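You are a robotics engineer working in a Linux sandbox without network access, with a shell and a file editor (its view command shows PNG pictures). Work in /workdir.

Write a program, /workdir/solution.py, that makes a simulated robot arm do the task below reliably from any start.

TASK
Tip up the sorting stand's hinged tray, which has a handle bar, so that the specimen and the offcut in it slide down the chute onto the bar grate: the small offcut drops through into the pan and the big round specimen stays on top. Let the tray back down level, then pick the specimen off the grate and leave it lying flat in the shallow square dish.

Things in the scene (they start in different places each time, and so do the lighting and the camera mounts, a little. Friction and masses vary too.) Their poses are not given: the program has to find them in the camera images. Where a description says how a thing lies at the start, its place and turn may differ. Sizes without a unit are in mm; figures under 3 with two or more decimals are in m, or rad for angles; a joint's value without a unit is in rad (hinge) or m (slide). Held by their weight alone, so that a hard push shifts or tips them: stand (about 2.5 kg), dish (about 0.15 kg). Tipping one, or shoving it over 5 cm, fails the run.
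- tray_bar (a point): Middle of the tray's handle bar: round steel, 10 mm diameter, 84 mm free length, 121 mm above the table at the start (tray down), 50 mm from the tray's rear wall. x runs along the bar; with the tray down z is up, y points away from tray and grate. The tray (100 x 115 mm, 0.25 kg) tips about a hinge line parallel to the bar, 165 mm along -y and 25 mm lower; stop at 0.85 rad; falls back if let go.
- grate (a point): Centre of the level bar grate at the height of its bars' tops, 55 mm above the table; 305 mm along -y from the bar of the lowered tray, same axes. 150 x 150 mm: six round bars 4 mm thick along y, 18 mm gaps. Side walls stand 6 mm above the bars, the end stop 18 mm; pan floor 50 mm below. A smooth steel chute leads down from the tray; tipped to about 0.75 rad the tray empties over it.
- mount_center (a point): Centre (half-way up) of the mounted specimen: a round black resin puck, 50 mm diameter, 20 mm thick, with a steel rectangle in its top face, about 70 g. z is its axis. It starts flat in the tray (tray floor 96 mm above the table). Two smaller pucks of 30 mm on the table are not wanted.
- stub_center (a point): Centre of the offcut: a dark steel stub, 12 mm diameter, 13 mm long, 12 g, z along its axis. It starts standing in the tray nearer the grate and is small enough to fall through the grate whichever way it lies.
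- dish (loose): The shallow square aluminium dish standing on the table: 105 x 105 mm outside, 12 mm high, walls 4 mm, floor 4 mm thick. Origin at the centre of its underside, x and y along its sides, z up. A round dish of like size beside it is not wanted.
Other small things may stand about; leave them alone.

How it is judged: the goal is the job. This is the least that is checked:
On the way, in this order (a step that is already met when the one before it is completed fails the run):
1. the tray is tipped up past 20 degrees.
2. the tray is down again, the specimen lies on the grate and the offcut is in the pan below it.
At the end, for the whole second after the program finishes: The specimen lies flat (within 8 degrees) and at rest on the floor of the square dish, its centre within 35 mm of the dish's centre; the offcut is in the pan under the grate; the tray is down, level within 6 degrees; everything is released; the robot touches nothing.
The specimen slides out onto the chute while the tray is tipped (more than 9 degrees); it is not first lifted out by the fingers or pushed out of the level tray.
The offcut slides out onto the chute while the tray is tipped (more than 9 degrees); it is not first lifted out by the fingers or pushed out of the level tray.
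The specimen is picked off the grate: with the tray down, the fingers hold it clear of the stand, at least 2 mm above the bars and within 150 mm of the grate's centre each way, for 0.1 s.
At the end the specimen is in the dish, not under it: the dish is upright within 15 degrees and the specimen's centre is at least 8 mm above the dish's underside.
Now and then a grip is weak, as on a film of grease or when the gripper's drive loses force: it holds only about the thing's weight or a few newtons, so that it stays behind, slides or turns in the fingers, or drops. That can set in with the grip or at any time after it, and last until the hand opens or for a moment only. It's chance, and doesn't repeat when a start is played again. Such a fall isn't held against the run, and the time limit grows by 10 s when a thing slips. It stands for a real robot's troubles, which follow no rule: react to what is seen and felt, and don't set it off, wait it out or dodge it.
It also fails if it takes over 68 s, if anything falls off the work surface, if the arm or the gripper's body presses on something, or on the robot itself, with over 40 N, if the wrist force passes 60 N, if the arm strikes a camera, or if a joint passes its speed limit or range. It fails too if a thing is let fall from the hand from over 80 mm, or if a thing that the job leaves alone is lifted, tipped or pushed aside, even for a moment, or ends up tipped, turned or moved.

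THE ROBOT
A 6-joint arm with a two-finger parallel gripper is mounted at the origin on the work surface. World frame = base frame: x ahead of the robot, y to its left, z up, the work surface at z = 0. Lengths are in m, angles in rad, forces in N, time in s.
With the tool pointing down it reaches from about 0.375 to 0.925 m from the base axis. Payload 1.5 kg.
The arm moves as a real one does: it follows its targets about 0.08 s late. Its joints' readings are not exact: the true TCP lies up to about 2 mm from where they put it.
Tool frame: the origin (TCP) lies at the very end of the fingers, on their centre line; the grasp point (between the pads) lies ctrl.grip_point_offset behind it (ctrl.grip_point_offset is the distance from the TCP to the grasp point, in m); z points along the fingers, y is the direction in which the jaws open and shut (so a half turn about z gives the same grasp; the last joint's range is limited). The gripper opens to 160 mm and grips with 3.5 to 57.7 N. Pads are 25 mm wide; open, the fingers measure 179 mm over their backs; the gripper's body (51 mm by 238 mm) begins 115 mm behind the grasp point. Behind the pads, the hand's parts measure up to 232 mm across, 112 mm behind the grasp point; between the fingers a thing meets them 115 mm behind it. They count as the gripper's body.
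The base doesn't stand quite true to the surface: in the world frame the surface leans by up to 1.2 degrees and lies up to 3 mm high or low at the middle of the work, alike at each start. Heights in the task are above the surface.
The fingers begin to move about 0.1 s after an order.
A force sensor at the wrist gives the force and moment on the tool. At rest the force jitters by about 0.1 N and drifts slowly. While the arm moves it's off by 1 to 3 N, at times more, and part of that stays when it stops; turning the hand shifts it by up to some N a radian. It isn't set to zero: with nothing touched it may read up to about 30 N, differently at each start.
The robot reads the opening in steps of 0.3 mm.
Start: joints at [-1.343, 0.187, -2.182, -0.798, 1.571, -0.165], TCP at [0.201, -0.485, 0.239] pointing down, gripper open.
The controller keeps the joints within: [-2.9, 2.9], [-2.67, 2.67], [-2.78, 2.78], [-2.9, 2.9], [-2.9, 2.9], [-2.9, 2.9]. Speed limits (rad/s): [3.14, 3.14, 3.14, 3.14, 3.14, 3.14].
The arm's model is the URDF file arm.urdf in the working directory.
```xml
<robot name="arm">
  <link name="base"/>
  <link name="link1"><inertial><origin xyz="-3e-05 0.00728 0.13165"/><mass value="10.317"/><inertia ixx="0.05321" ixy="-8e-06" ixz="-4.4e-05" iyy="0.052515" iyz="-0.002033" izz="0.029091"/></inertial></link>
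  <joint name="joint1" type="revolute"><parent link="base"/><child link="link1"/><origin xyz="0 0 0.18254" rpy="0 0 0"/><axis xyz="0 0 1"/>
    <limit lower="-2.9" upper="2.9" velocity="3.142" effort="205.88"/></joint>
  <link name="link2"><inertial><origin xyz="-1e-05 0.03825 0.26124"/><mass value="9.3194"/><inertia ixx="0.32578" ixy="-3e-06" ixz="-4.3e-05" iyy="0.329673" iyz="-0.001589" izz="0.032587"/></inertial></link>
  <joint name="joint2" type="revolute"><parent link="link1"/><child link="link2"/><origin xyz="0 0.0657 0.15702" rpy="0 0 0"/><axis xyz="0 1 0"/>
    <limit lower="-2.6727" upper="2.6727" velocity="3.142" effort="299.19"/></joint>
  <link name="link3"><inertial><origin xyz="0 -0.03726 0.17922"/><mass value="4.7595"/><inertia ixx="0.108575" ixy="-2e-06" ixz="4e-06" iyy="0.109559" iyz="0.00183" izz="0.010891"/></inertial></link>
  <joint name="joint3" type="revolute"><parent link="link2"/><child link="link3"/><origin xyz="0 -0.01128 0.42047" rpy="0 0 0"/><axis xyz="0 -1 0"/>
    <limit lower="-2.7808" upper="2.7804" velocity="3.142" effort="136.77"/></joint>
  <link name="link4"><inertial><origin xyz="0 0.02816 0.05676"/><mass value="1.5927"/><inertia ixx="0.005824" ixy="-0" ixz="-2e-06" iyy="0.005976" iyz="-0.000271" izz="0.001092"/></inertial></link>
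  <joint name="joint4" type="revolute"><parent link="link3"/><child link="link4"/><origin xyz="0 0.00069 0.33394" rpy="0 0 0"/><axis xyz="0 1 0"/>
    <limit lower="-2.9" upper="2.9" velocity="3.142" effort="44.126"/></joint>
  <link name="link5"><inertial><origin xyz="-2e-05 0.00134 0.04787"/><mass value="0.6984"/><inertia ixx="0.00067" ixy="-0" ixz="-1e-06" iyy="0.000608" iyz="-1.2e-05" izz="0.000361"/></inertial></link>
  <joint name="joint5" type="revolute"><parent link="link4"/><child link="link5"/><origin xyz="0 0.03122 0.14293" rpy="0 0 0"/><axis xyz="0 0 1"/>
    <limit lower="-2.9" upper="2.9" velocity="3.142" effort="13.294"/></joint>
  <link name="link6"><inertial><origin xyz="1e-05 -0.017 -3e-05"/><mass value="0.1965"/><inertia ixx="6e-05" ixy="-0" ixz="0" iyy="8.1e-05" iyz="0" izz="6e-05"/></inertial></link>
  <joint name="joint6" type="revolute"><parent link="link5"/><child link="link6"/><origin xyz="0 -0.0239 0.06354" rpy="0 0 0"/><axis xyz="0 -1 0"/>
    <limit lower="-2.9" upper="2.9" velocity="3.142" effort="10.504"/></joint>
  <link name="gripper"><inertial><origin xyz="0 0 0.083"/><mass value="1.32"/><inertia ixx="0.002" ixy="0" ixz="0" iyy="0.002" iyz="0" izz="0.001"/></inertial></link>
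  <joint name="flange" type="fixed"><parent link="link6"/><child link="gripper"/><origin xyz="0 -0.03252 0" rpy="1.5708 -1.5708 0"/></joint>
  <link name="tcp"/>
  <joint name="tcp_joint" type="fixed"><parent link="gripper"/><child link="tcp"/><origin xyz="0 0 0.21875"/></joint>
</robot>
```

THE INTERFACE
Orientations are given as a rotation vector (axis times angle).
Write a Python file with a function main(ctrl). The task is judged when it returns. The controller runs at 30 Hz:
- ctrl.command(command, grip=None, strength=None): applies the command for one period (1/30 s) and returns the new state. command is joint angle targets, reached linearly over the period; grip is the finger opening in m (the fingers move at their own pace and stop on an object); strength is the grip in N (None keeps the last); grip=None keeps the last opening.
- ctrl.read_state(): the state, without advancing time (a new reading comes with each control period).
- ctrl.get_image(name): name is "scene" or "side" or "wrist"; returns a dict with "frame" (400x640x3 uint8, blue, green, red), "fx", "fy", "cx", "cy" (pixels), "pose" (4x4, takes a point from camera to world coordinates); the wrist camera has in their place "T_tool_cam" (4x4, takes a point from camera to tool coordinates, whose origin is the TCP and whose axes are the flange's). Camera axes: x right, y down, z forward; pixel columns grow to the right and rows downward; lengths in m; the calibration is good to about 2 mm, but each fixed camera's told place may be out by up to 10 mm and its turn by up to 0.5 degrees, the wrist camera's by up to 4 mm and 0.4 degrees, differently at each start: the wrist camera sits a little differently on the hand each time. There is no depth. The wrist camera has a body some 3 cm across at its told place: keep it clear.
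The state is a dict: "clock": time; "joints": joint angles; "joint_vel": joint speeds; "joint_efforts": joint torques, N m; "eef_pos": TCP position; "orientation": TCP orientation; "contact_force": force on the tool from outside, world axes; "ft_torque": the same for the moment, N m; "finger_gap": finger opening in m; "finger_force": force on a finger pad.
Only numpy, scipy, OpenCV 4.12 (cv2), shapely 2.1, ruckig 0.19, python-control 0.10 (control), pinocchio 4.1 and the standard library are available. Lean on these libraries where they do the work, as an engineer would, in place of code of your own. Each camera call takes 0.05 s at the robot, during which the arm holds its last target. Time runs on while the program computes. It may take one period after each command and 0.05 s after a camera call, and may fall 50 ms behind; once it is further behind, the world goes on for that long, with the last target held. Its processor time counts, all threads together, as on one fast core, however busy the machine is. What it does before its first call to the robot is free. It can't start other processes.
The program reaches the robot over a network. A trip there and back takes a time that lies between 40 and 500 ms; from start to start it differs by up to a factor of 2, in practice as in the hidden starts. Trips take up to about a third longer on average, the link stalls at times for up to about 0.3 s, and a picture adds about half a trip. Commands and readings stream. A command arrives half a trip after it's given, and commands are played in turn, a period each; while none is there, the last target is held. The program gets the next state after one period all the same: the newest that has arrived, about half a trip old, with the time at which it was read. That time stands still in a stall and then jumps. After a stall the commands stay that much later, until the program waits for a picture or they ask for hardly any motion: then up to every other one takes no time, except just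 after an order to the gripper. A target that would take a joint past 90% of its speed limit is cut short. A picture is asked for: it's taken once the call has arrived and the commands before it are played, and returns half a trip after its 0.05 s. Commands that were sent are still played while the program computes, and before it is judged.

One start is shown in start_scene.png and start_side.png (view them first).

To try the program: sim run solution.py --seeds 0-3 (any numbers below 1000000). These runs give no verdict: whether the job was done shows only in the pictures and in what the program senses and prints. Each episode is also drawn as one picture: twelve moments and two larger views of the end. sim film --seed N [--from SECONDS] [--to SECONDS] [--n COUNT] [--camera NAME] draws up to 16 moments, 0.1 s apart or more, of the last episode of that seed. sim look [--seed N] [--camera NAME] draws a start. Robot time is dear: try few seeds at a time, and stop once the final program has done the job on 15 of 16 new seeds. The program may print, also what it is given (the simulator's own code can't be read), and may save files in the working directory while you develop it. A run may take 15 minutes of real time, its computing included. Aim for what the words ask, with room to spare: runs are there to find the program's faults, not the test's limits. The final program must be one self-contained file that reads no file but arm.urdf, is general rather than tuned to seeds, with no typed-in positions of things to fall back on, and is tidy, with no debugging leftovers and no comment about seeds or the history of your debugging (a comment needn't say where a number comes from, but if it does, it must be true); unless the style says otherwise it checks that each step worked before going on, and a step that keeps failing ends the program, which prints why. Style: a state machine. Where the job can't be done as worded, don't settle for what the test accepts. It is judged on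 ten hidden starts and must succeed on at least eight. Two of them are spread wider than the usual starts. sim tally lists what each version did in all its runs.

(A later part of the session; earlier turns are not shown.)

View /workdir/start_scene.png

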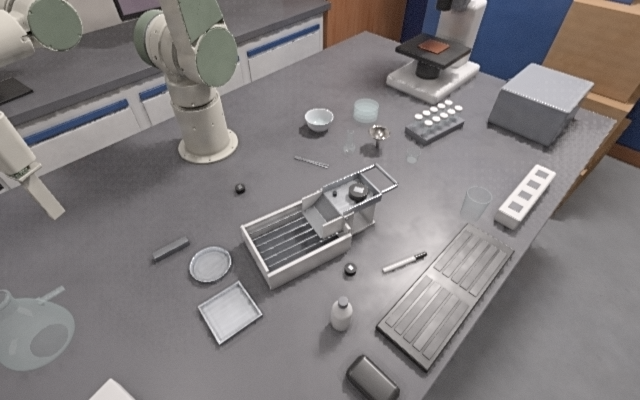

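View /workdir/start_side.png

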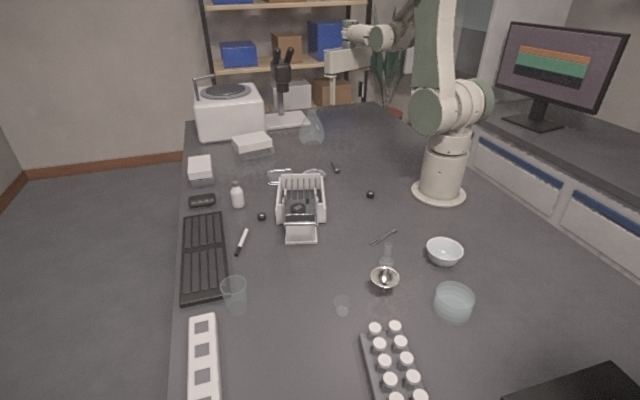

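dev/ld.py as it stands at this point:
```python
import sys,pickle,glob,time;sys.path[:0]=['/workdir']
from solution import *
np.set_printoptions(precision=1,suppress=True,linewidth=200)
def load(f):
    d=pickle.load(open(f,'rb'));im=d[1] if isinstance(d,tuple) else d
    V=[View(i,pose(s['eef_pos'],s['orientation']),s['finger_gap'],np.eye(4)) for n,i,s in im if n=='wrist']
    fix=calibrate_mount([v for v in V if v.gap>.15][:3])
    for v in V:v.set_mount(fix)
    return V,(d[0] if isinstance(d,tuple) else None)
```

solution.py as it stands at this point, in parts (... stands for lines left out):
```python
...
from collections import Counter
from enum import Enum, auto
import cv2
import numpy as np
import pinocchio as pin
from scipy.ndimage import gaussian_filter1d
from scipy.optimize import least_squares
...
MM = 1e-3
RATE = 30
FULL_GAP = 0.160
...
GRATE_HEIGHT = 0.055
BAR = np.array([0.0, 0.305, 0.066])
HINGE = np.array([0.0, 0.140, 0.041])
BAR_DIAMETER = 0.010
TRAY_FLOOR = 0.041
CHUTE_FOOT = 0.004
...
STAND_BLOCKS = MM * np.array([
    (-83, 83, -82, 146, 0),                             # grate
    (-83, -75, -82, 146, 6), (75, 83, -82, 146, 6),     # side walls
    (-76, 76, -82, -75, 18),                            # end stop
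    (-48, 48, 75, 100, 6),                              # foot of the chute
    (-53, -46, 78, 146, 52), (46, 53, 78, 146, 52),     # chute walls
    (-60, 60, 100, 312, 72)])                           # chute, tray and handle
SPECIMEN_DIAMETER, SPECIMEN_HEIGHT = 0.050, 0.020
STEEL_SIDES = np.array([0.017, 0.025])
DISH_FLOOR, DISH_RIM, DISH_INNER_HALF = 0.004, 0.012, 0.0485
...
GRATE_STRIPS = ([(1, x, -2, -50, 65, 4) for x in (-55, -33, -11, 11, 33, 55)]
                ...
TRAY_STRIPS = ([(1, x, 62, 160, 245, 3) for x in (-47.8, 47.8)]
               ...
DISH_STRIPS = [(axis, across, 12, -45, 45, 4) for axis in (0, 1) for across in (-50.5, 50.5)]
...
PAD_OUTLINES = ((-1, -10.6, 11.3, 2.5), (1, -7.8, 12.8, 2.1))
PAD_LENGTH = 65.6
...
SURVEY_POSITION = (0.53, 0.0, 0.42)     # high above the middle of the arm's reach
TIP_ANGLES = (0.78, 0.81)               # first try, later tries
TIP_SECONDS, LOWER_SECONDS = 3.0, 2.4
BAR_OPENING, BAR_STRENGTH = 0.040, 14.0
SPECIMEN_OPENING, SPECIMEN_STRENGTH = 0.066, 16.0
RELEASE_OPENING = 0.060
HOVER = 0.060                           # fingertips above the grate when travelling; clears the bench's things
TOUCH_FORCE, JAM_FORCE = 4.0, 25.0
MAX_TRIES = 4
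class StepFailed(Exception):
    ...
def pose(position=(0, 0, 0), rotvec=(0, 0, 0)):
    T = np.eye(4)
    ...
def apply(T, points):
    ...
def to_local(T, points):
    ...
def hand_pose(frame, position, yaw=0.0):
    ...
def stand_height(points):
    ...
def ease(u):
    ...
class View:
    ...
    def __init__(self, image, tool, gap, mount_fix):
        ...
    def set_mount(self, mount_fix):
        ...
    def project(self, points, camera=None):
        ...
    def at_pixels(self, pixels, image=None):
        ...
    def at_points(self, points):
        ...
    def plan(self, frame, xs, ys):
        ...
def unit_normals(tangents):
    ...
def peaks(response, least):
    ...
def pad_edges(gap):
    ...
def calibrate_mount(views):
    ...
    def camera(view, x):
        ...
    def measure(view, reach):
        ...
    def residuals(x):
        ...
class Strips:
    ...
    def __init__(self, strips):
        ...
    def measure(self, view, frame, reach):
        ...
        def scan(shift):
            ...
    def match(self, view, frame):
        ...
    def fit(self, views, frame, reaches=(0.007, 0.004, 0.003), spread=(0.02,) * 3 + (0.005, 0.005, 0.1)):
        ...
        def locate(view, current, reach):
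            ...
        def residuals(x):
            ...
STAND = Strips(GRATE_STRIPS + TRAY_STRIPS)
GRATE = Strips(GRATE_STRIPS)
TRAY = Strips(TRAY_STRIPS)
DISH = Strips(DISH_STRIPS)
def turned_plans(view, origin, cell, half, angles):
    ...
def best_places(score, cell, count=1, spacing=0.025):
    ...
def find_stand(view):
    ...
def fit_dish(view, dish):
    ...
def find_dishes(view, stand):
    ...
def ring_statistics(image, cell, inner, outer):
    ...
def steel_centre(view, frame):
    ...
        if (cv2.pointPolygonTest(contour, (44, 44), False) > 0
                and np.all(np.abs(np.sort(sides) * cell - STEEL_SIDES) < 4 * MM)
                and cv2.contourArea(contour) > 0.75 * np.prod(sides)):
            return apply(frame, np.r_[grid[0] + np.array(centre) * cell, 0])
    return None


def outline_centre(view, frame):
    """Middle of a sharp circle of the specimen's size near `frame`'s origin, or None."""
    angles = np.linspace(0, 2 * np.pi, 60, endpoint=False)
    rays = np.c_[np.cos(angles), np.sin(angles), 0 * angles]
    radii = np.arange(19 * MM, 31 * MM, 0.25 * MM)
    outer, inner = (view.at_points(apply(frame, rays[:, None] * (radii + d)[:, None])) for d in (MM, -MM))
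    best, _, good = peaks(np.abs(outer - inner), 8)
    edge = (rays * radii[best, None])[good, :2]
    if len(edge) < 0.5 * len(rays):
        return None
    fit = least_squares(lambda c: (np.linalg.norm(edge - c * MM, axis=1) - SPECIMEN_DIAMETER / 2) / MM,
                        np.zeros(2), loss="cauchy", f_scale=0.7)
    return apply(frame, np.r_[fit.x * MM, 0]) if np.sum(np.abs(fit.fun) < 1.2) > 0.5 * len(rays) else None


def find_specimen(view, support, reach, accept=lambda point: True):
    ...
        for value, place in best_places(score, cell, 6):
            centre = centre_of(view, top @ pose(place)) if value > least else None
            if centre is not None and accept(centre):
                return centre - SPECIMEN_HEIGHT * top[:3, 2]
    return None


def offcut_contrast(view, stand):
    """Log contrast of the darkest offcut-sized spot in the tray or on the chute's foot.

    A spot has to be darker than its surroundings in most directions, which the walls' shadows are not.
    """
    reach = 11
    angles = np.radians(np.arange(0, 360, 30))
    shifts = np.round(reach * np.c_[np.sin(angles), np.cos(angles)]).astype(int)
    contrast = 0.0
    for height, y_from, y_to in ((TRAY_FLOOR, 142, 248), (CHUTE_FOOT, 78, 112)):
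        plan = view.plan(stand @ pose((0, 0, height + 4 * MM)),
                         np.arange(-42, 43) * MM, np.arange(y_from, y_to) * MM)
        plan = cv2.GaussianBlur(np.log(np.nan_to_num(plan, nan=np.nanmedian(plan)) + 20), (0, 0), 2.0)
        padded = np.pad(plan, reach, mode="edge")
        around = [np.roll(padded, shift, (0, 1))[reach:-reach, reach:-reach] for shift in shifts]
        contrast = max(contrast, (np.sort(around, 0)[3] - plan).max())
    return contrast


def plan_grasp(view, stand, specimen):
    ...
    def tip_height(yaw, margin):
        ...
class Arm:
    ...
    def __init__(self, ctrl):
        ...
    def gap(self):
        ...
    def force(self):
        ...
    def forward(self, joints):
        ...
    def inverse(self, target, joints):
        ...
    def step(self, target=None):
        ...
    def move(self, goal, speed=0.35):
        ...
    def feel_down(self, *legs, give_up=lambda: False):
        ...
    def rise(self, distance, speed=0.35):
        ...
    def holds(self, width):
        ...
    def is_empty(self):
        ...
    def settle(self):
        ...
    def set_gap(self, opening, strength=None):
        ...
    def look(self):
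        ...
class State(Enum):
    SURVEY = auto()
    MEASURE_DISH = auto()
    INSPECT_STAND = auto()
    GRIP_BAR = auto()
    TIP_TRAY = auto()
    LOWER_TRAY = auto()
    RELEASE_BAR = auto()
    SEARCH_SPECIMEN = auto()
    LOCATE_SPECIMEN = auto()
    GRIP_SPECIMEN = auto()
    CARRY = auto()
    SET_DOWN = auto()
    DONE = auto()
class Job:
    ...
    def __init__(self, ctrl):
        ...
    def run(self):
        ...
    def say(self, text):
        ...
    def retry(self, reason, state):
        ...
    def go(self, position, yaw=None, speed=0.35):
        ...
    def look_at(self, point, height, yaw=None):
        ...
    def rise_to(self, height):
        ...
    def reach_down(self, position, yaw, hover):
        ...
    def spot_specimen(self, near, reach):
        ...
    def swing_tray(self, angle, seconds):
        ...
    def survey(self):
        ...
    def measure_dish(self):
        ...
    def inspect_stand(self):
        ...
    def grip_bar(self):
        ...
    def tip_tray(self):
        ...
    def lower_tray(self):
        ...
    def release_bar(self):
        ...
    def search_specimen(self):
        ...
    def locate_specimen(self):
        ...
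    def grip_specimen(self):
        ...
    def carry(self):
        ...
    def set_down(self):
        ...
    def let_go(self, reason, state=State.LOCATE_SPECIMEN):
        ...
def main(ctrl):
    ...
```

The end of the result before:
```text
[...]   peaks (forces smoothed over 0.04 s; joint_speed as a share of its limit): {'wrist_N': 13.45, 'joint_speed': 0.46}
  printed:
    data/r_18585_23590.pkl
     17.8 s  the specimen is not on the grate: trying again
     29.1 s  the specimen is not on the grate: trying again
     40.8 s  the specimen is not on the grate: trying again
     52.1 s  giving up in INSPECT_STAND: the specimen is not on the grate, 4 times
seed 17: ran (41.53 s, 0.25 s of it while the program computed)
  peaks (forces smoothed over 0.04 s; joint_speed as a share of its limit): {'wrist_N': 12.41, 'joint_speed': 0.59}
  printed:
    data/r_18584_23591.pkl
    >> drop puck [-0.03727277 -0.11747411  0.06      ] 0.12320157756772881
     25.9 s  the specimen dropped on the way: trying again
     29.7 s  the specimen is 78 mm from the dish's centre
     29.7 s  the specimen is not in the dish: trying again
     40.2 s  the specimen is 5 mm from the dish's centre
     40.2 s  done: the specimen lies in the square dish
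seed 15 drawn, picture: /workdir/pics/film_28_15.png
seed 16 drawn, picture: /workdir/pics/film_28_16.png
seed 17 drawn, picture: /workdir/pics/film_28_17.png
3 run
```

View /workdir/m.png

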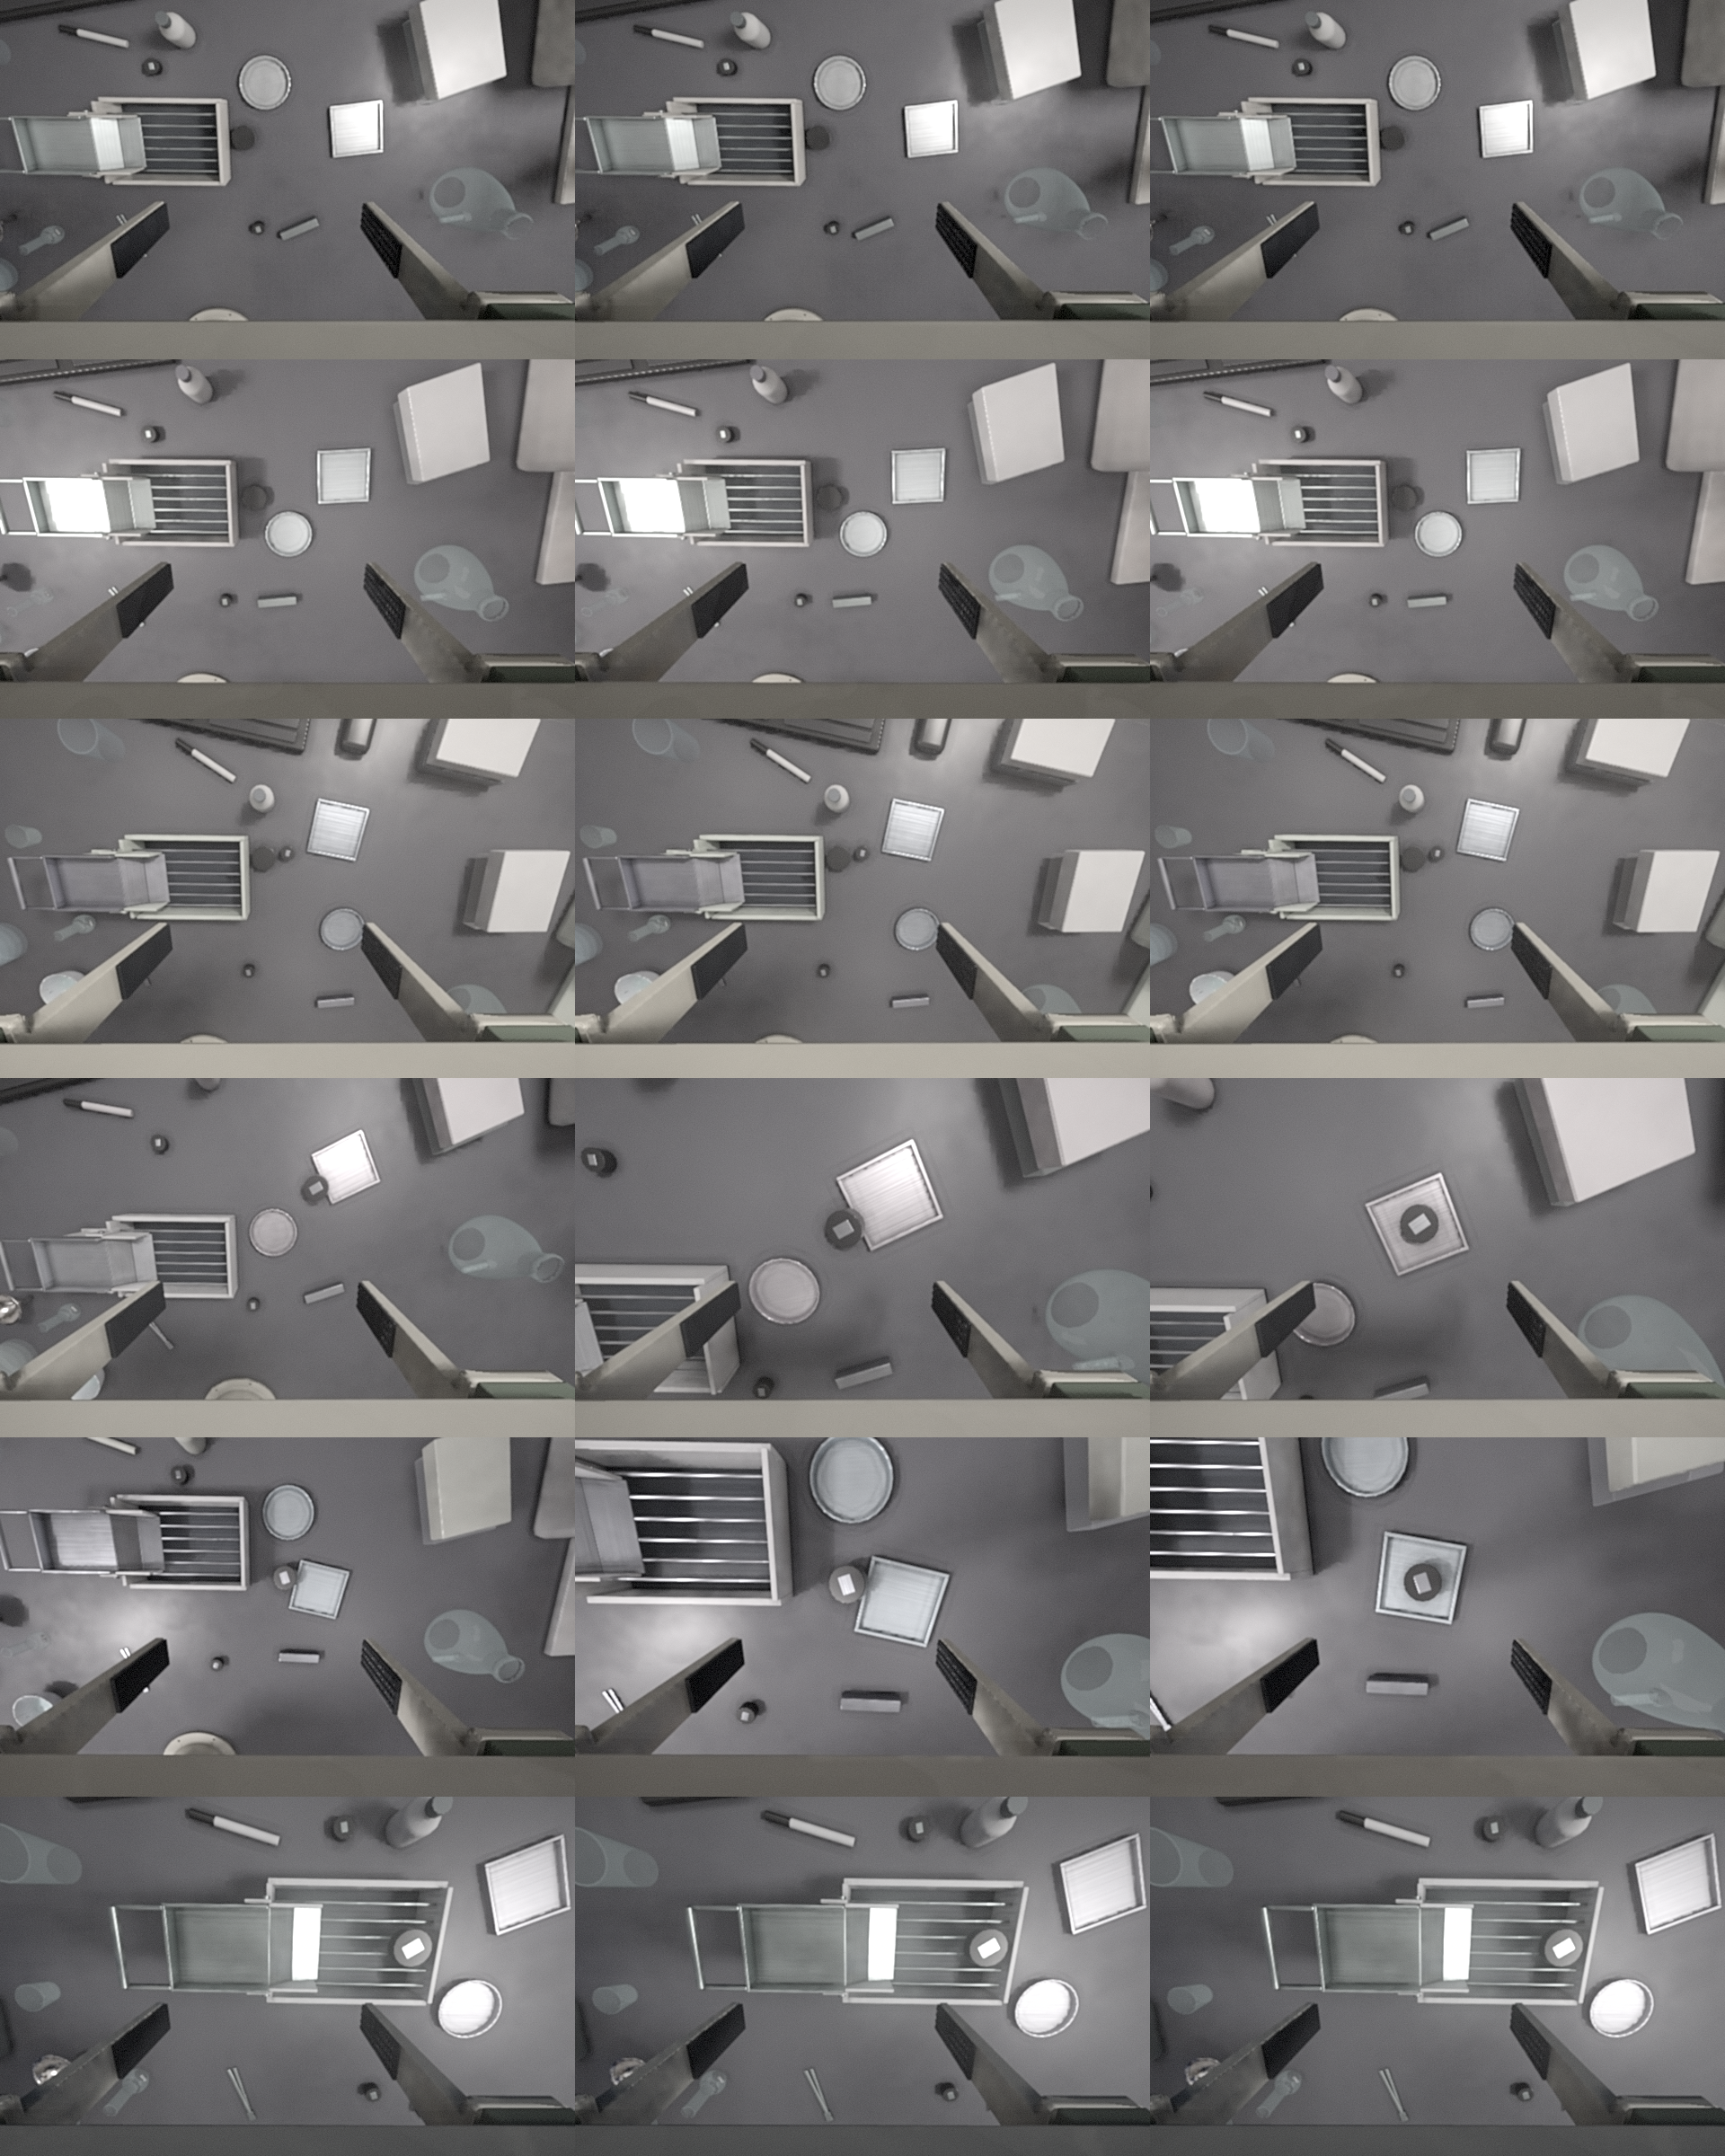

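```bash
cd /workdir; cat > dev/t10.py <<'E'
from ld import *
r=[]
for f,k,c,z in [(f,6,(0,-.12),-.033) for f in sorted(glob.glob('data/r_1846*'))]+[('data/r_18585_23590.pkl',4,(0,-.04),.02)]:
    V,log=load(f);S=STAND.fit([V[4]],find_stand(V[1]));g=np.arange(-.09,.09,.0004)
    p=np.nan_to_num(V[k].plan(S@pose((*c,z)),g,g));r.append(np.vstack([p,((p-30)*2.5).clip(0,255)]))
cv2.imwrite('m.png',np.hstack(r).astype('u1'))
E
python dev/t10.py
```

View /workdir/m.png

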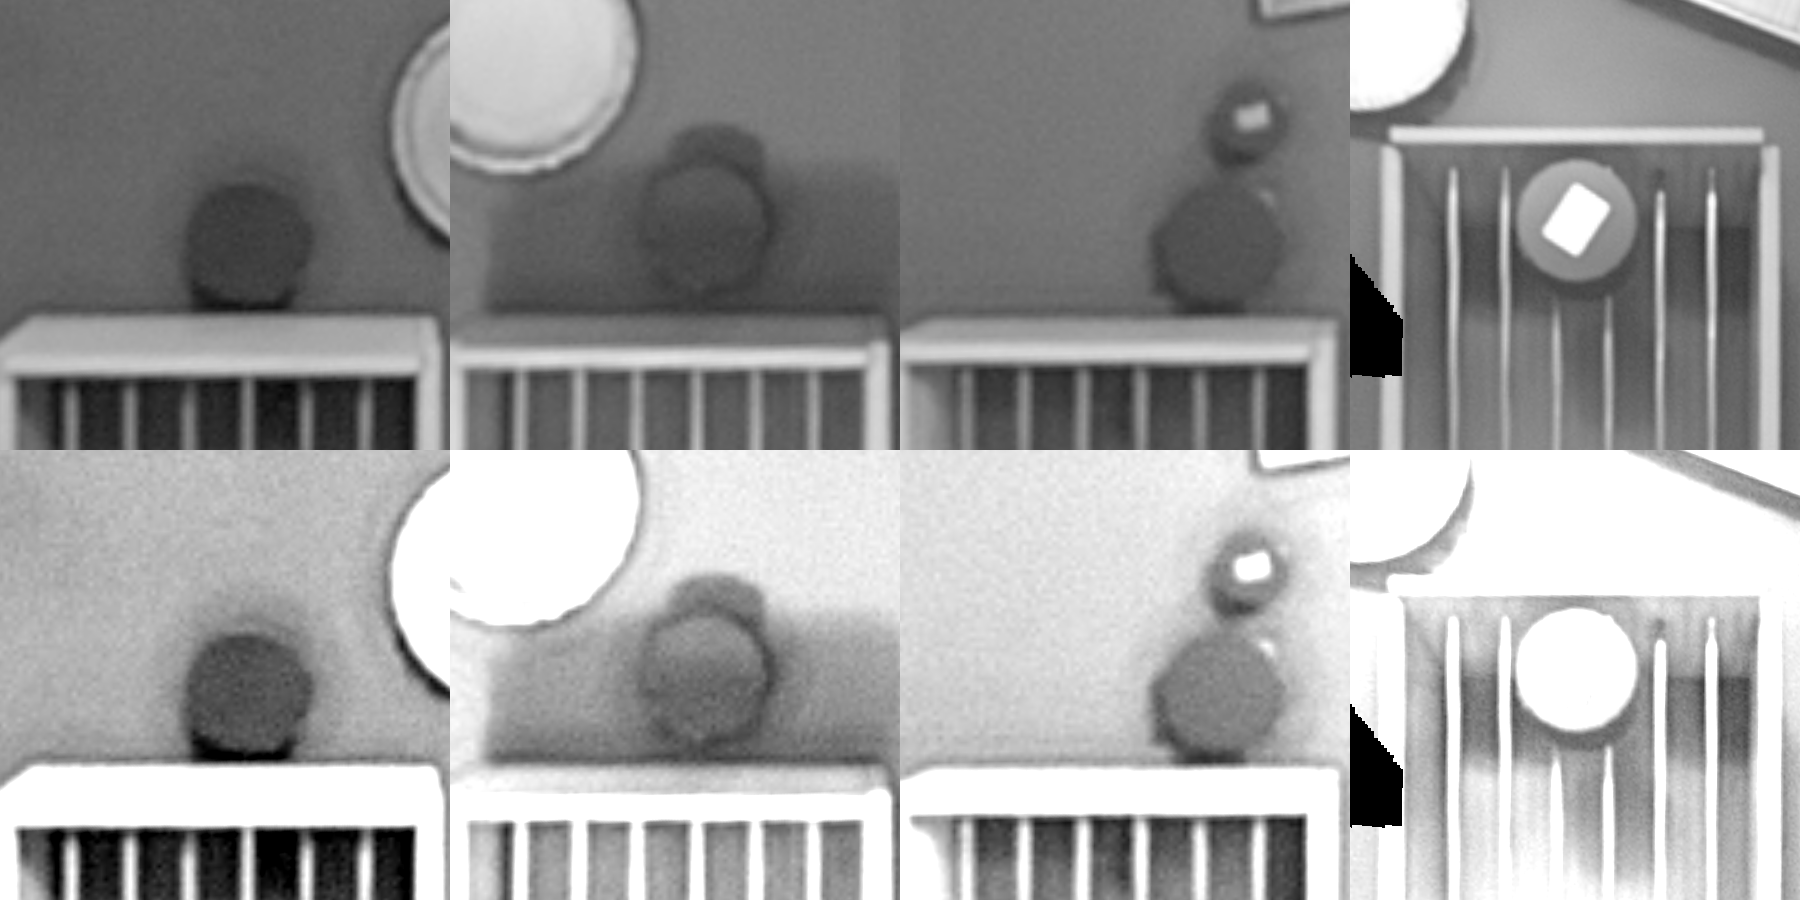

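```bash
cd /workdir; python - <<'E'
s=open('solution.py').read()
i=s.index("def outline_centre");j=s.index("def offcut_contrast")
s=s[:i]+'''def outline_score(plan, cell):
    """About every pixel, how much of a specimen-sized circle is lined with edges of either sign."""
    smooth = cv2.GaussianBlur(plan, (0, 0), 1.2 * MM / cell)
    slope_y, slope_x = (np.nan_to_num(slope) for slope in np.gradient(smooth, cell / MM))
    slope = slope_x + 1j * slope_y
    doubled = slope ** 2 / (np.abs(slope) ** 2 + 0.012 ** 2)
    reach = np.arange(-int(0.028 / cell), int(0.028 / cell) + 1) * cell
    place = reach + 1j * reach[:, None]
    weight = np.exp(-0.5 * ((np.abs(place) - SPECIMEN_DIAMETER / 2) / MM) ** 2)
    ring = weight / weight.sum() * np.exp(2j * np.angle(place))
    return sum(cv2.filter2D(part(doubled).astype(np.float32), -1, part(ring)) for part in (np.real, np.imag))


def find_specimen(view, support, reach, accept):
    """World centre of the underside of the specimen lying on `support`'s xy plane, or None.

    It is known by its steel rectangle or, when it has landed face down, as a plain disc.
    """
    cell = 1.25 * MM
    top = support @ pose((0, 0, SPECIMEN_HEIGHT))
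    half = int((reach + 0.03) / cell)
    grid = np.arange(-half, half + 1) * cell
    plan = np.log(view.plan(top, grid, grid) + 20)
    core, _ = ring_statistics(plan, cell, 0, 7 * MM)
    resin, resin_spread = ring_statistics(plan, cell, 17 * MM, 22 * MM)
    for value, place in best_places(core - resin - 2 * resin_spread, cell, 6):
        centre = steel_centre(view, top @ pose(place)) if value > 0.1 else None
        if centre is not None and accept(centre):
            return centre - SPECIMEN_HEIGHT * top[:3, 2]
    _, face_spread = ring_statistics(plan, cell, 0, 21 * MM)
    for value, place in best_places(outline_score(plan, cell) - face_spread, cell, 3):
        if value > 0.2 and accept(apply(top, place)):
            return apply(support, place)
    return None


'''+s[j:]
open('solution.py','w').write(s)
E
cat > dev/t11.py <<'E'
from ld import *
def scores(v,top,reach):
    cell=1.25e-3;half=int((reach+.03)/cell);g=np.arange(-half,half+1)*cell
    plan=np.log(v.plan(top,g,g)+20);o=outline_score(plan,cell);_,fs=ring_statistics(plan,cell,0,.021)
    return [(round(a,2),(p[:2]*1e3).round()) for a,p in best_places(o-fs,cell,3)]
for f in sorted(glob.glob('data/r_1846*')):
    V,log=load(f);S=STAND.fit([V[4]],find_stand(V[1]));t=time.process_time();print('real down',scores(V[6],S@pose((0,-.12,-.033)),.3),time.process_time()-t)
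def paint(v,c,S):
    px=v.project(apply(S,c+np.array([[.0175*np.cos(a),.0175*np.sin(a),.02] for a in np.arange(0,6.3,.2)])))
    m=np.zeros(v.gray.shape,'u1');cv2.fillConvexPoly(m,px.round().astype('i4'),1)
    ring=(cv2.dilate(m,np.ones((5,5)))-m)>0;v.gray[m>0]=np.nanmedian(v.gray[ring])+np.random.randn(m.sum())*1.5
for f in sorted(glob.glob('data/r_*')+glob.glob('data/b/r_*')):
    V,log=load(f);S=find_stand(V[1]);S=STAND.fit([V[3]],S);out=[]
    for k in (5,-1):
      for z in (0,-.053):
        n=to_local(S,V[k].tool[:3,3]);p=find_specimen(V[k],S@pose((*n[:2],z)),.13,lambda p:(stand_height(to_local(S,p))>=0)==(z==0))
        if p is not None:
            p=to_local(S,p);paint(V[k],p,S);out.append((k,z,(p[:2]*1e3).round(),scores(V[k],S@pose(p+(0,0,.02)),.13)[:2]));break
    print(f[-15:],out,'| neg',scores(V[2],S@pose((0,-.2,-.033)),.3)[0][0],scores(V[3],S@pose((0,0,.02)),.1)[0][0])
E
python dev/t11.py | sed 's/array//g'
```

```text
real down [(0.68, ([9., 6.])), (0.41, ([198., 116.])), (0.37, ([ 19., 239.]))] 0.24239569399999983
real down [(0.44, ([10.,  0.])), (0.37, ([225., 115.])), (0.34, ([-32., 285.]))] 0.21644539900000037
real down [(0.75, ([156.,   9.])), (0.52, ([36., 10.])), (0.32, ([  2., 235.]))] 0.18224557899999994
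17871_12041.pkl [(5, 0, ([-1., -5.]), [(0.29, ([ 24., 136.])), (0.26, ([-38., 109.]))]), (-1, -0.053, ([  43., -239.]), [(0.94, ([1., 0.])), (0.28, ([120., 111.]))])] | neg 0.28 0.28
17872_12040.pkl [(5, 0, ([  2., -14.]), [(0.36, ([ 1., -1.])), (0.32, ([  26., -132.]))]), (-1, -0.053, ([  55., -184.]), [(0.91, ([ 1., -1.])), (0.28, ([-112.,  -54.]))])] | neg 0.27 0.24
17872_12043.pkl [(5, 0, ([ 16., -16.]), [(0.28, ([  25., -125.])), (0.25, ([  54., -119.]))]), (-1, -0.053, ([  58., -184.]), [(0.93, ([1., 0.])), (0.27, ([-124.,   -8.]))])] | neg 0.31 0.27
17872_12048.pkl [(5, 0, ([ -3., -15.]), [(0.28, ([-135.,  -82.])), (0.26, ([ 65., -92.]))]), (-1, -0.053, ([  -7., -178.]), [(0.92, ([ 0., -1.])), (0.24, ([69., 51.]))])] | neg 0.31 0.28
18043_15843.pkl [(5, 0, ([ -2., 226.]), [(0.51, ([0., 0.])), (0.35, ([  9., -24.]))]), (-1, -0.053, ([-154., -336.]), [(0.91, ([ 0., -1.])), (0.15, ([-76., -48.]))])] | neg 0.28 0.29
18044_15842.pkl [(5, 0, ([-13., 234.]), [(0.3, ([ 0., -6.])), (0.3, ([-71., -48.]))]), (-1, -0.053, ([  42., -316.]), [(0.93, ([1., 0.])), (0.26, ([59., 91.]))])] | neg 0.36 0.24
18250_18172.pkl [(5, 0, ([ -9., -23.]), [(0.29, ([0., 1.])), (0.25, ([  69., -143.]))]), (-1, -0.053, ([  65., -227.]), [(0.92, ([1., 0.])), (0.27, ([-119.,  -58.]))])] | neg 0.37 0.25
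18250_18173.pkl [(5, 0, ([ -0., -26.]), [(0.38, ([  19., -111.])), (0.33, ([-2., -2.]))]), (-1, -0.053, ([202., -25.]), [(0.92, ([ 1., -1.])), (0.27, ([-39., 141.]))])] | neg 0.28 0.3
18463_20265.pkl [(5, 0, ([ -1., -14.]), [(0.46, ([ 0., -1.])), (0.37, ([  94., -126.]))]), (-1, -0.053, ([  10., -114.]), [(0.63, ([0., 0.])), (0.27, ([48.,  8.]))])] | neg 0.38 0.26
18463_20267.pkl [(5, 0, ([-12., -34.]), [(0.31, ([ -25., -120.])), (0.25, ([0., 0.]))]), (-1, -0.053, ([  10., -118.]), [(0.44, ([ 0., -6.])), (0.28, ([60.,  4.]))])] | neg 0.32 0.23
18464_20269.pkl [(5, 0, ([  0., -16.]), [(0.32, ([1., 0.])), (0.19, ([ 11., 145.]))]), (-1, -0.053, ([  38., -114.]), [(0.75, ([119.,   4.])), (0.55, ([0., 0.]))])] | neg 0.41 0.2
18584_23589.pkl [(5, 0, ([ -0., -22.]), [(0.34, ([2., 0.])), (0.33, ([  59., -108.]))]), (-1, -0.053, ([ 182., -308.]), [(0.91, ([-1.,  1.])), (0.24, ([-118.,  120.]))])] | neg 0.27 0.27
18584_23591.pkl [(5, 0, ([ -6., -51.]), [(0.41, ([ 1., -2.])), (0.37, ([ 56., -96.]))]), (-1, -0.053, ([ -89., -229.]), [(0.93, ([ 1., -1.])), (0.32, ([128.,  58.]))])] | neg 0.33 0.31
18585_23590.pkl [(5, 0, ([-21., 228.]), [(0.27, ([44., 71.])), (0.27, ([0., 6.]))]), (-1, 0, ([35., 57.]), [(0.69, ([-38., -95.])), (0.28, ([ 70., -25.]))])] | neg 0.44 0.34
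```

```bash
cd /workdir; python - <<'E'
s=open('solution.py').read()
i=s.index("def find_specimen");j=s.index("def offcut_contrast")
s=s[:i]+'''def log_plan(view, frame, reach, cell):
    half = int((reach + 0.03) / cell)
    grid = np.arange(-half, half + 1) * cell
    return np.log(view.plan(frame, grid, grid) + 20)


def steel_faces(view, top, reach):
    """(score, world point) of specimen faces in `top`'s xy plane, known by their steel rectangle."""
    cell = 1.5 * MM
    plan = log_plan(view, top, reach, cell)
    core, _ = ring_statistics(plan, cell, 0, 7 * MM)
    resin, resin_spread = ring_statistics(plan, cell, 17 * MM, 22 * MM)
    found = [(value, steel_centre(view, top @ pose(place)))
             for value, place in best_places(core - resin - 2 * resin_spread, cell, 6) if value > 0.1]
    return [(value, centre) for value, centre in found if centre is not None]


def plain_faces(view, top, reach, earlier):
    """The same for a specimen lying face down: an even, dark disc that `earlier` does not show."""
    cell = 1.25 * MM
    plan, before = (log_plan(v, top, reach, cell) for v in (view, earlier))
    face, face_spread = ring_statistics(plan, cell, 0, 21 * MM)
    darkened = np.nan_to_num(ring_statistics(before - plan, cell, 0, 21 * MM)[0] - np.nanmedian(before - plan))
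    score = (outline_score(plan, cell) - 2 * face_spread + darkened.clip(-0.5, 0.25)
             - 2 * np.maximum(face - np.log(130), 0))
    return [(value, apply(top, place)) for value, place in best_places(score, cell, 3) if value > 0.25]


'''+s[j:]
open('solution.py','w').write(s)
E
cat > dev/t11.py <<'E'
from ld import *
def scores(v,ref,S,c,reach):
    out=[]
    for z in (0,-.053):
        out+=[(round(a,2),z,((to_local(S,p)-c)[:2]*1e3).round()) for a,p in plain_faces(v,S@pose((*c[:2],z+.02)),reach,ref) if (stand_height(to_local(S,p))>=0)==(z==0) and stand_height(to_local(S,p))<.02]
    return sorted(out,key=lambda o:-o[0])[:2]
def paint(v,c,S):
    px=v.project(apply(S,c+np.array([[.0175*np.cos(a),.0175*np.sin(a),.02] for a in np.arange(0,6.3,.2)])))
    m=np.zeros(v.gray.shape,'u1');cv2.fillConvexPoly(m,px.round().astype('i4'),1)
    ring=(cv2.dilate(m,np.ones((5,5)))-m)>0;v.gray[m>0]=np.nanmedian(v.gray[ring])+np.random.randn(m.sum())*1.5
for f in sorted(glob.glob('data/r_*')+glob.glob('data/b/r_*')):
    V,log=load(f);S=find_stand(V[1]);S=STAND.fit([V[3]],S);print(f,'neg',scores(V[2],V[1],S,np.array([0,-.2,0]),.25))
    for k in (5,-1):
      for z in (0,-.053):
        n=to_local(S,V[k].tool[:3,3]);p=[to_local(S,p) for a,p in steel_faces(V[k],S@pose((*n[:2],z+.02)),.2) if (stand_height(to_local(S,p))>=0)==(z==0) and to_local(S,p)[1]<.1]
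        if p:
            p=p[0]-(0,0,.02);paint(V[k],p,S);print('    ',k,z,(p[:2]*1e3).round(),scores(V[k],V[1],S,p,.2));break
      else: print('    ',k,'no steel',scores(V[k],V[1],S,np.array([0,-.12,0]),.25))
E
python dev/t11.py | sed 's/array//g'
```

```text
data/b/r_17871_12041.pkl neg [(0.45, -0.053, ([109., 140.]))]
     5 0 [-1. -5.] [(0.46, 0, ([ 1., -0.])), (0.27, -0.053, ([135.,  99.]))]
     -1 -0.053 [  43. -239.] [(1.17, -0.053, ([ 1., -0.])), (0.44, -0.053, ([ 73., 179.]))]
data/b/r_17872_12040.pkl neg []
     5 0 [  2. -14.] [(0.56, 0, ([ 1., -1.]))]
     -1 -0.053 [  55. -184.] [(1.14, -0.053, ([ 1., -1.]))]
data/b/r_17872_12043.pkl neg []
     5 0 [ 16. -16.] [(0.32, 0, ([-1., -1.]))]
     -1 -0.053 [  58. -184.] [(1.16, -0.053, ([ 1., -0.]))]
data/b/r_17872_12048.pkl neg [(0.27, -0.053, ([-98., 103.]))]
     5 0 [ -3. -15.] [(0.32, 0, ([1., 1.]))]
     -1 -0.053 [  -7. -178.] [(1.14, -0.053, ([ 0., -0.])), (0.27, -0.053, ([-90.,  80.]))]
data/b/r_18043_15843.pkl neg []
     5 no steel [(0.37, -0.053, ([-123., -179.])), (0.31, -0.053, ([ -66., -180.]))]
     -1 -0.053 [-154. -336.] [(1.14, -0.053, ([ 0., -1.]))]
data/b/r_18044_15842.pkl neg [(0.38, -0.053, ([-151.,    6.])), (0.36, -0.053, ([-146.,   34.]))]
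     5 0 [  9. -35.] [(0.51, 0, ([0., 1.]))]
     -1 -0.053 [  42. -316.] [(1.16, -0.053, ([ 1., -0.])), (0.31, -0.053, ([-196.,   97.]))]
data/b/r_18250_18172.pkl neg [(0.39, -0.053, ([214., 256.])), (0.34, -0.053, ([108., 155.]))]
     5 0 [-10. -23.] [(0.41, 0, ([1., 1.]))]
     -1 -0.053 [  65. -227.] [(1.16, -0.053, ([1., 0.])), (0.53, -0.053, ([129., 194.]))]
data/b/r_18250_18173.pkl neg [(0.26, -0.053, ([114., 103.])), (0.25, -0.053, ([51., 91.]))]
     5 0 [ -0. -26.] [(0.37, 0, ([-3., -2.]))]
     -1 -0.053 [202. -25.] [(1.15, -0.053, ([ 1., -1.])), (0.26, -0.053, ([-31., 136.]))]
data/r_18463_20265.pkl neg [(0.36, -0.053, ([ 101., -112.])), (0.33, -0.053, ([ 105., -139.]))]
     5 0 [ -1. -14.] [(0.57, 0, ([0., 0.]))]
     -1 no steel [(0.82, -0.053, ([10.,  5.])), (0.32, -0.053, ([57., 14.]))]
data/r_18463_20267.pkl neg [(0.47, -0.053, ([208., 174.])), (0.37, -0.053, ([68., 79.]))]
     5 0 [-12. -34.] [(0.43, 0, ([0., 0.]))]
     -1 no steel [(0.53, -0.053, ([ 9., -4.])), (0.41, -0.053, ([65., 15.]))]
data/r_18464_20269.pkl neg [(0.25, -0.053, ([264.,  25.]))]
     5 0 [  1. -16.] [(0.48, 0, ([-2.,  0.]))]
     -1 no steel [(0.76, -0.053, ([38.,  6.]))]
data/r_18584_23589.pkl neg [(0.26, -0.053, ([-23.,  52.]))]
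     5 0 [ -0. -22.] [(0.53, 0, ([3., 0.]))]
     -1 -0.053 [ 182. -308.] [(1.13, -0.053, ([-1.,  1.])), (0.32, -0.053, ([-150.,  138.]))]
data/r_18584_23591.pkl neg [(0.31, -0.053, ([-37.,  81.])), (0.28, -0.053, ([-2., 81.]))]
     5 0 [ -6. -51.] [(0.62, 0, ([ 1., -2.])), (0.34, -0.053, ([-24., -56.]))]
     -1 -0.053 [ -89. -229.] [(1.16, -0.053, ([ 1., -1.])), (0.34, -0.053, ([ 87., 108.]))]
data/r_18585_23590.pkl neg [(0.34, 0, ([ -4., 234.])), (0.31, -0.053, ([115., 208.]))]
     5 0 [ -2. -41.] []
     -1 0 [ -2. -39.] []
```

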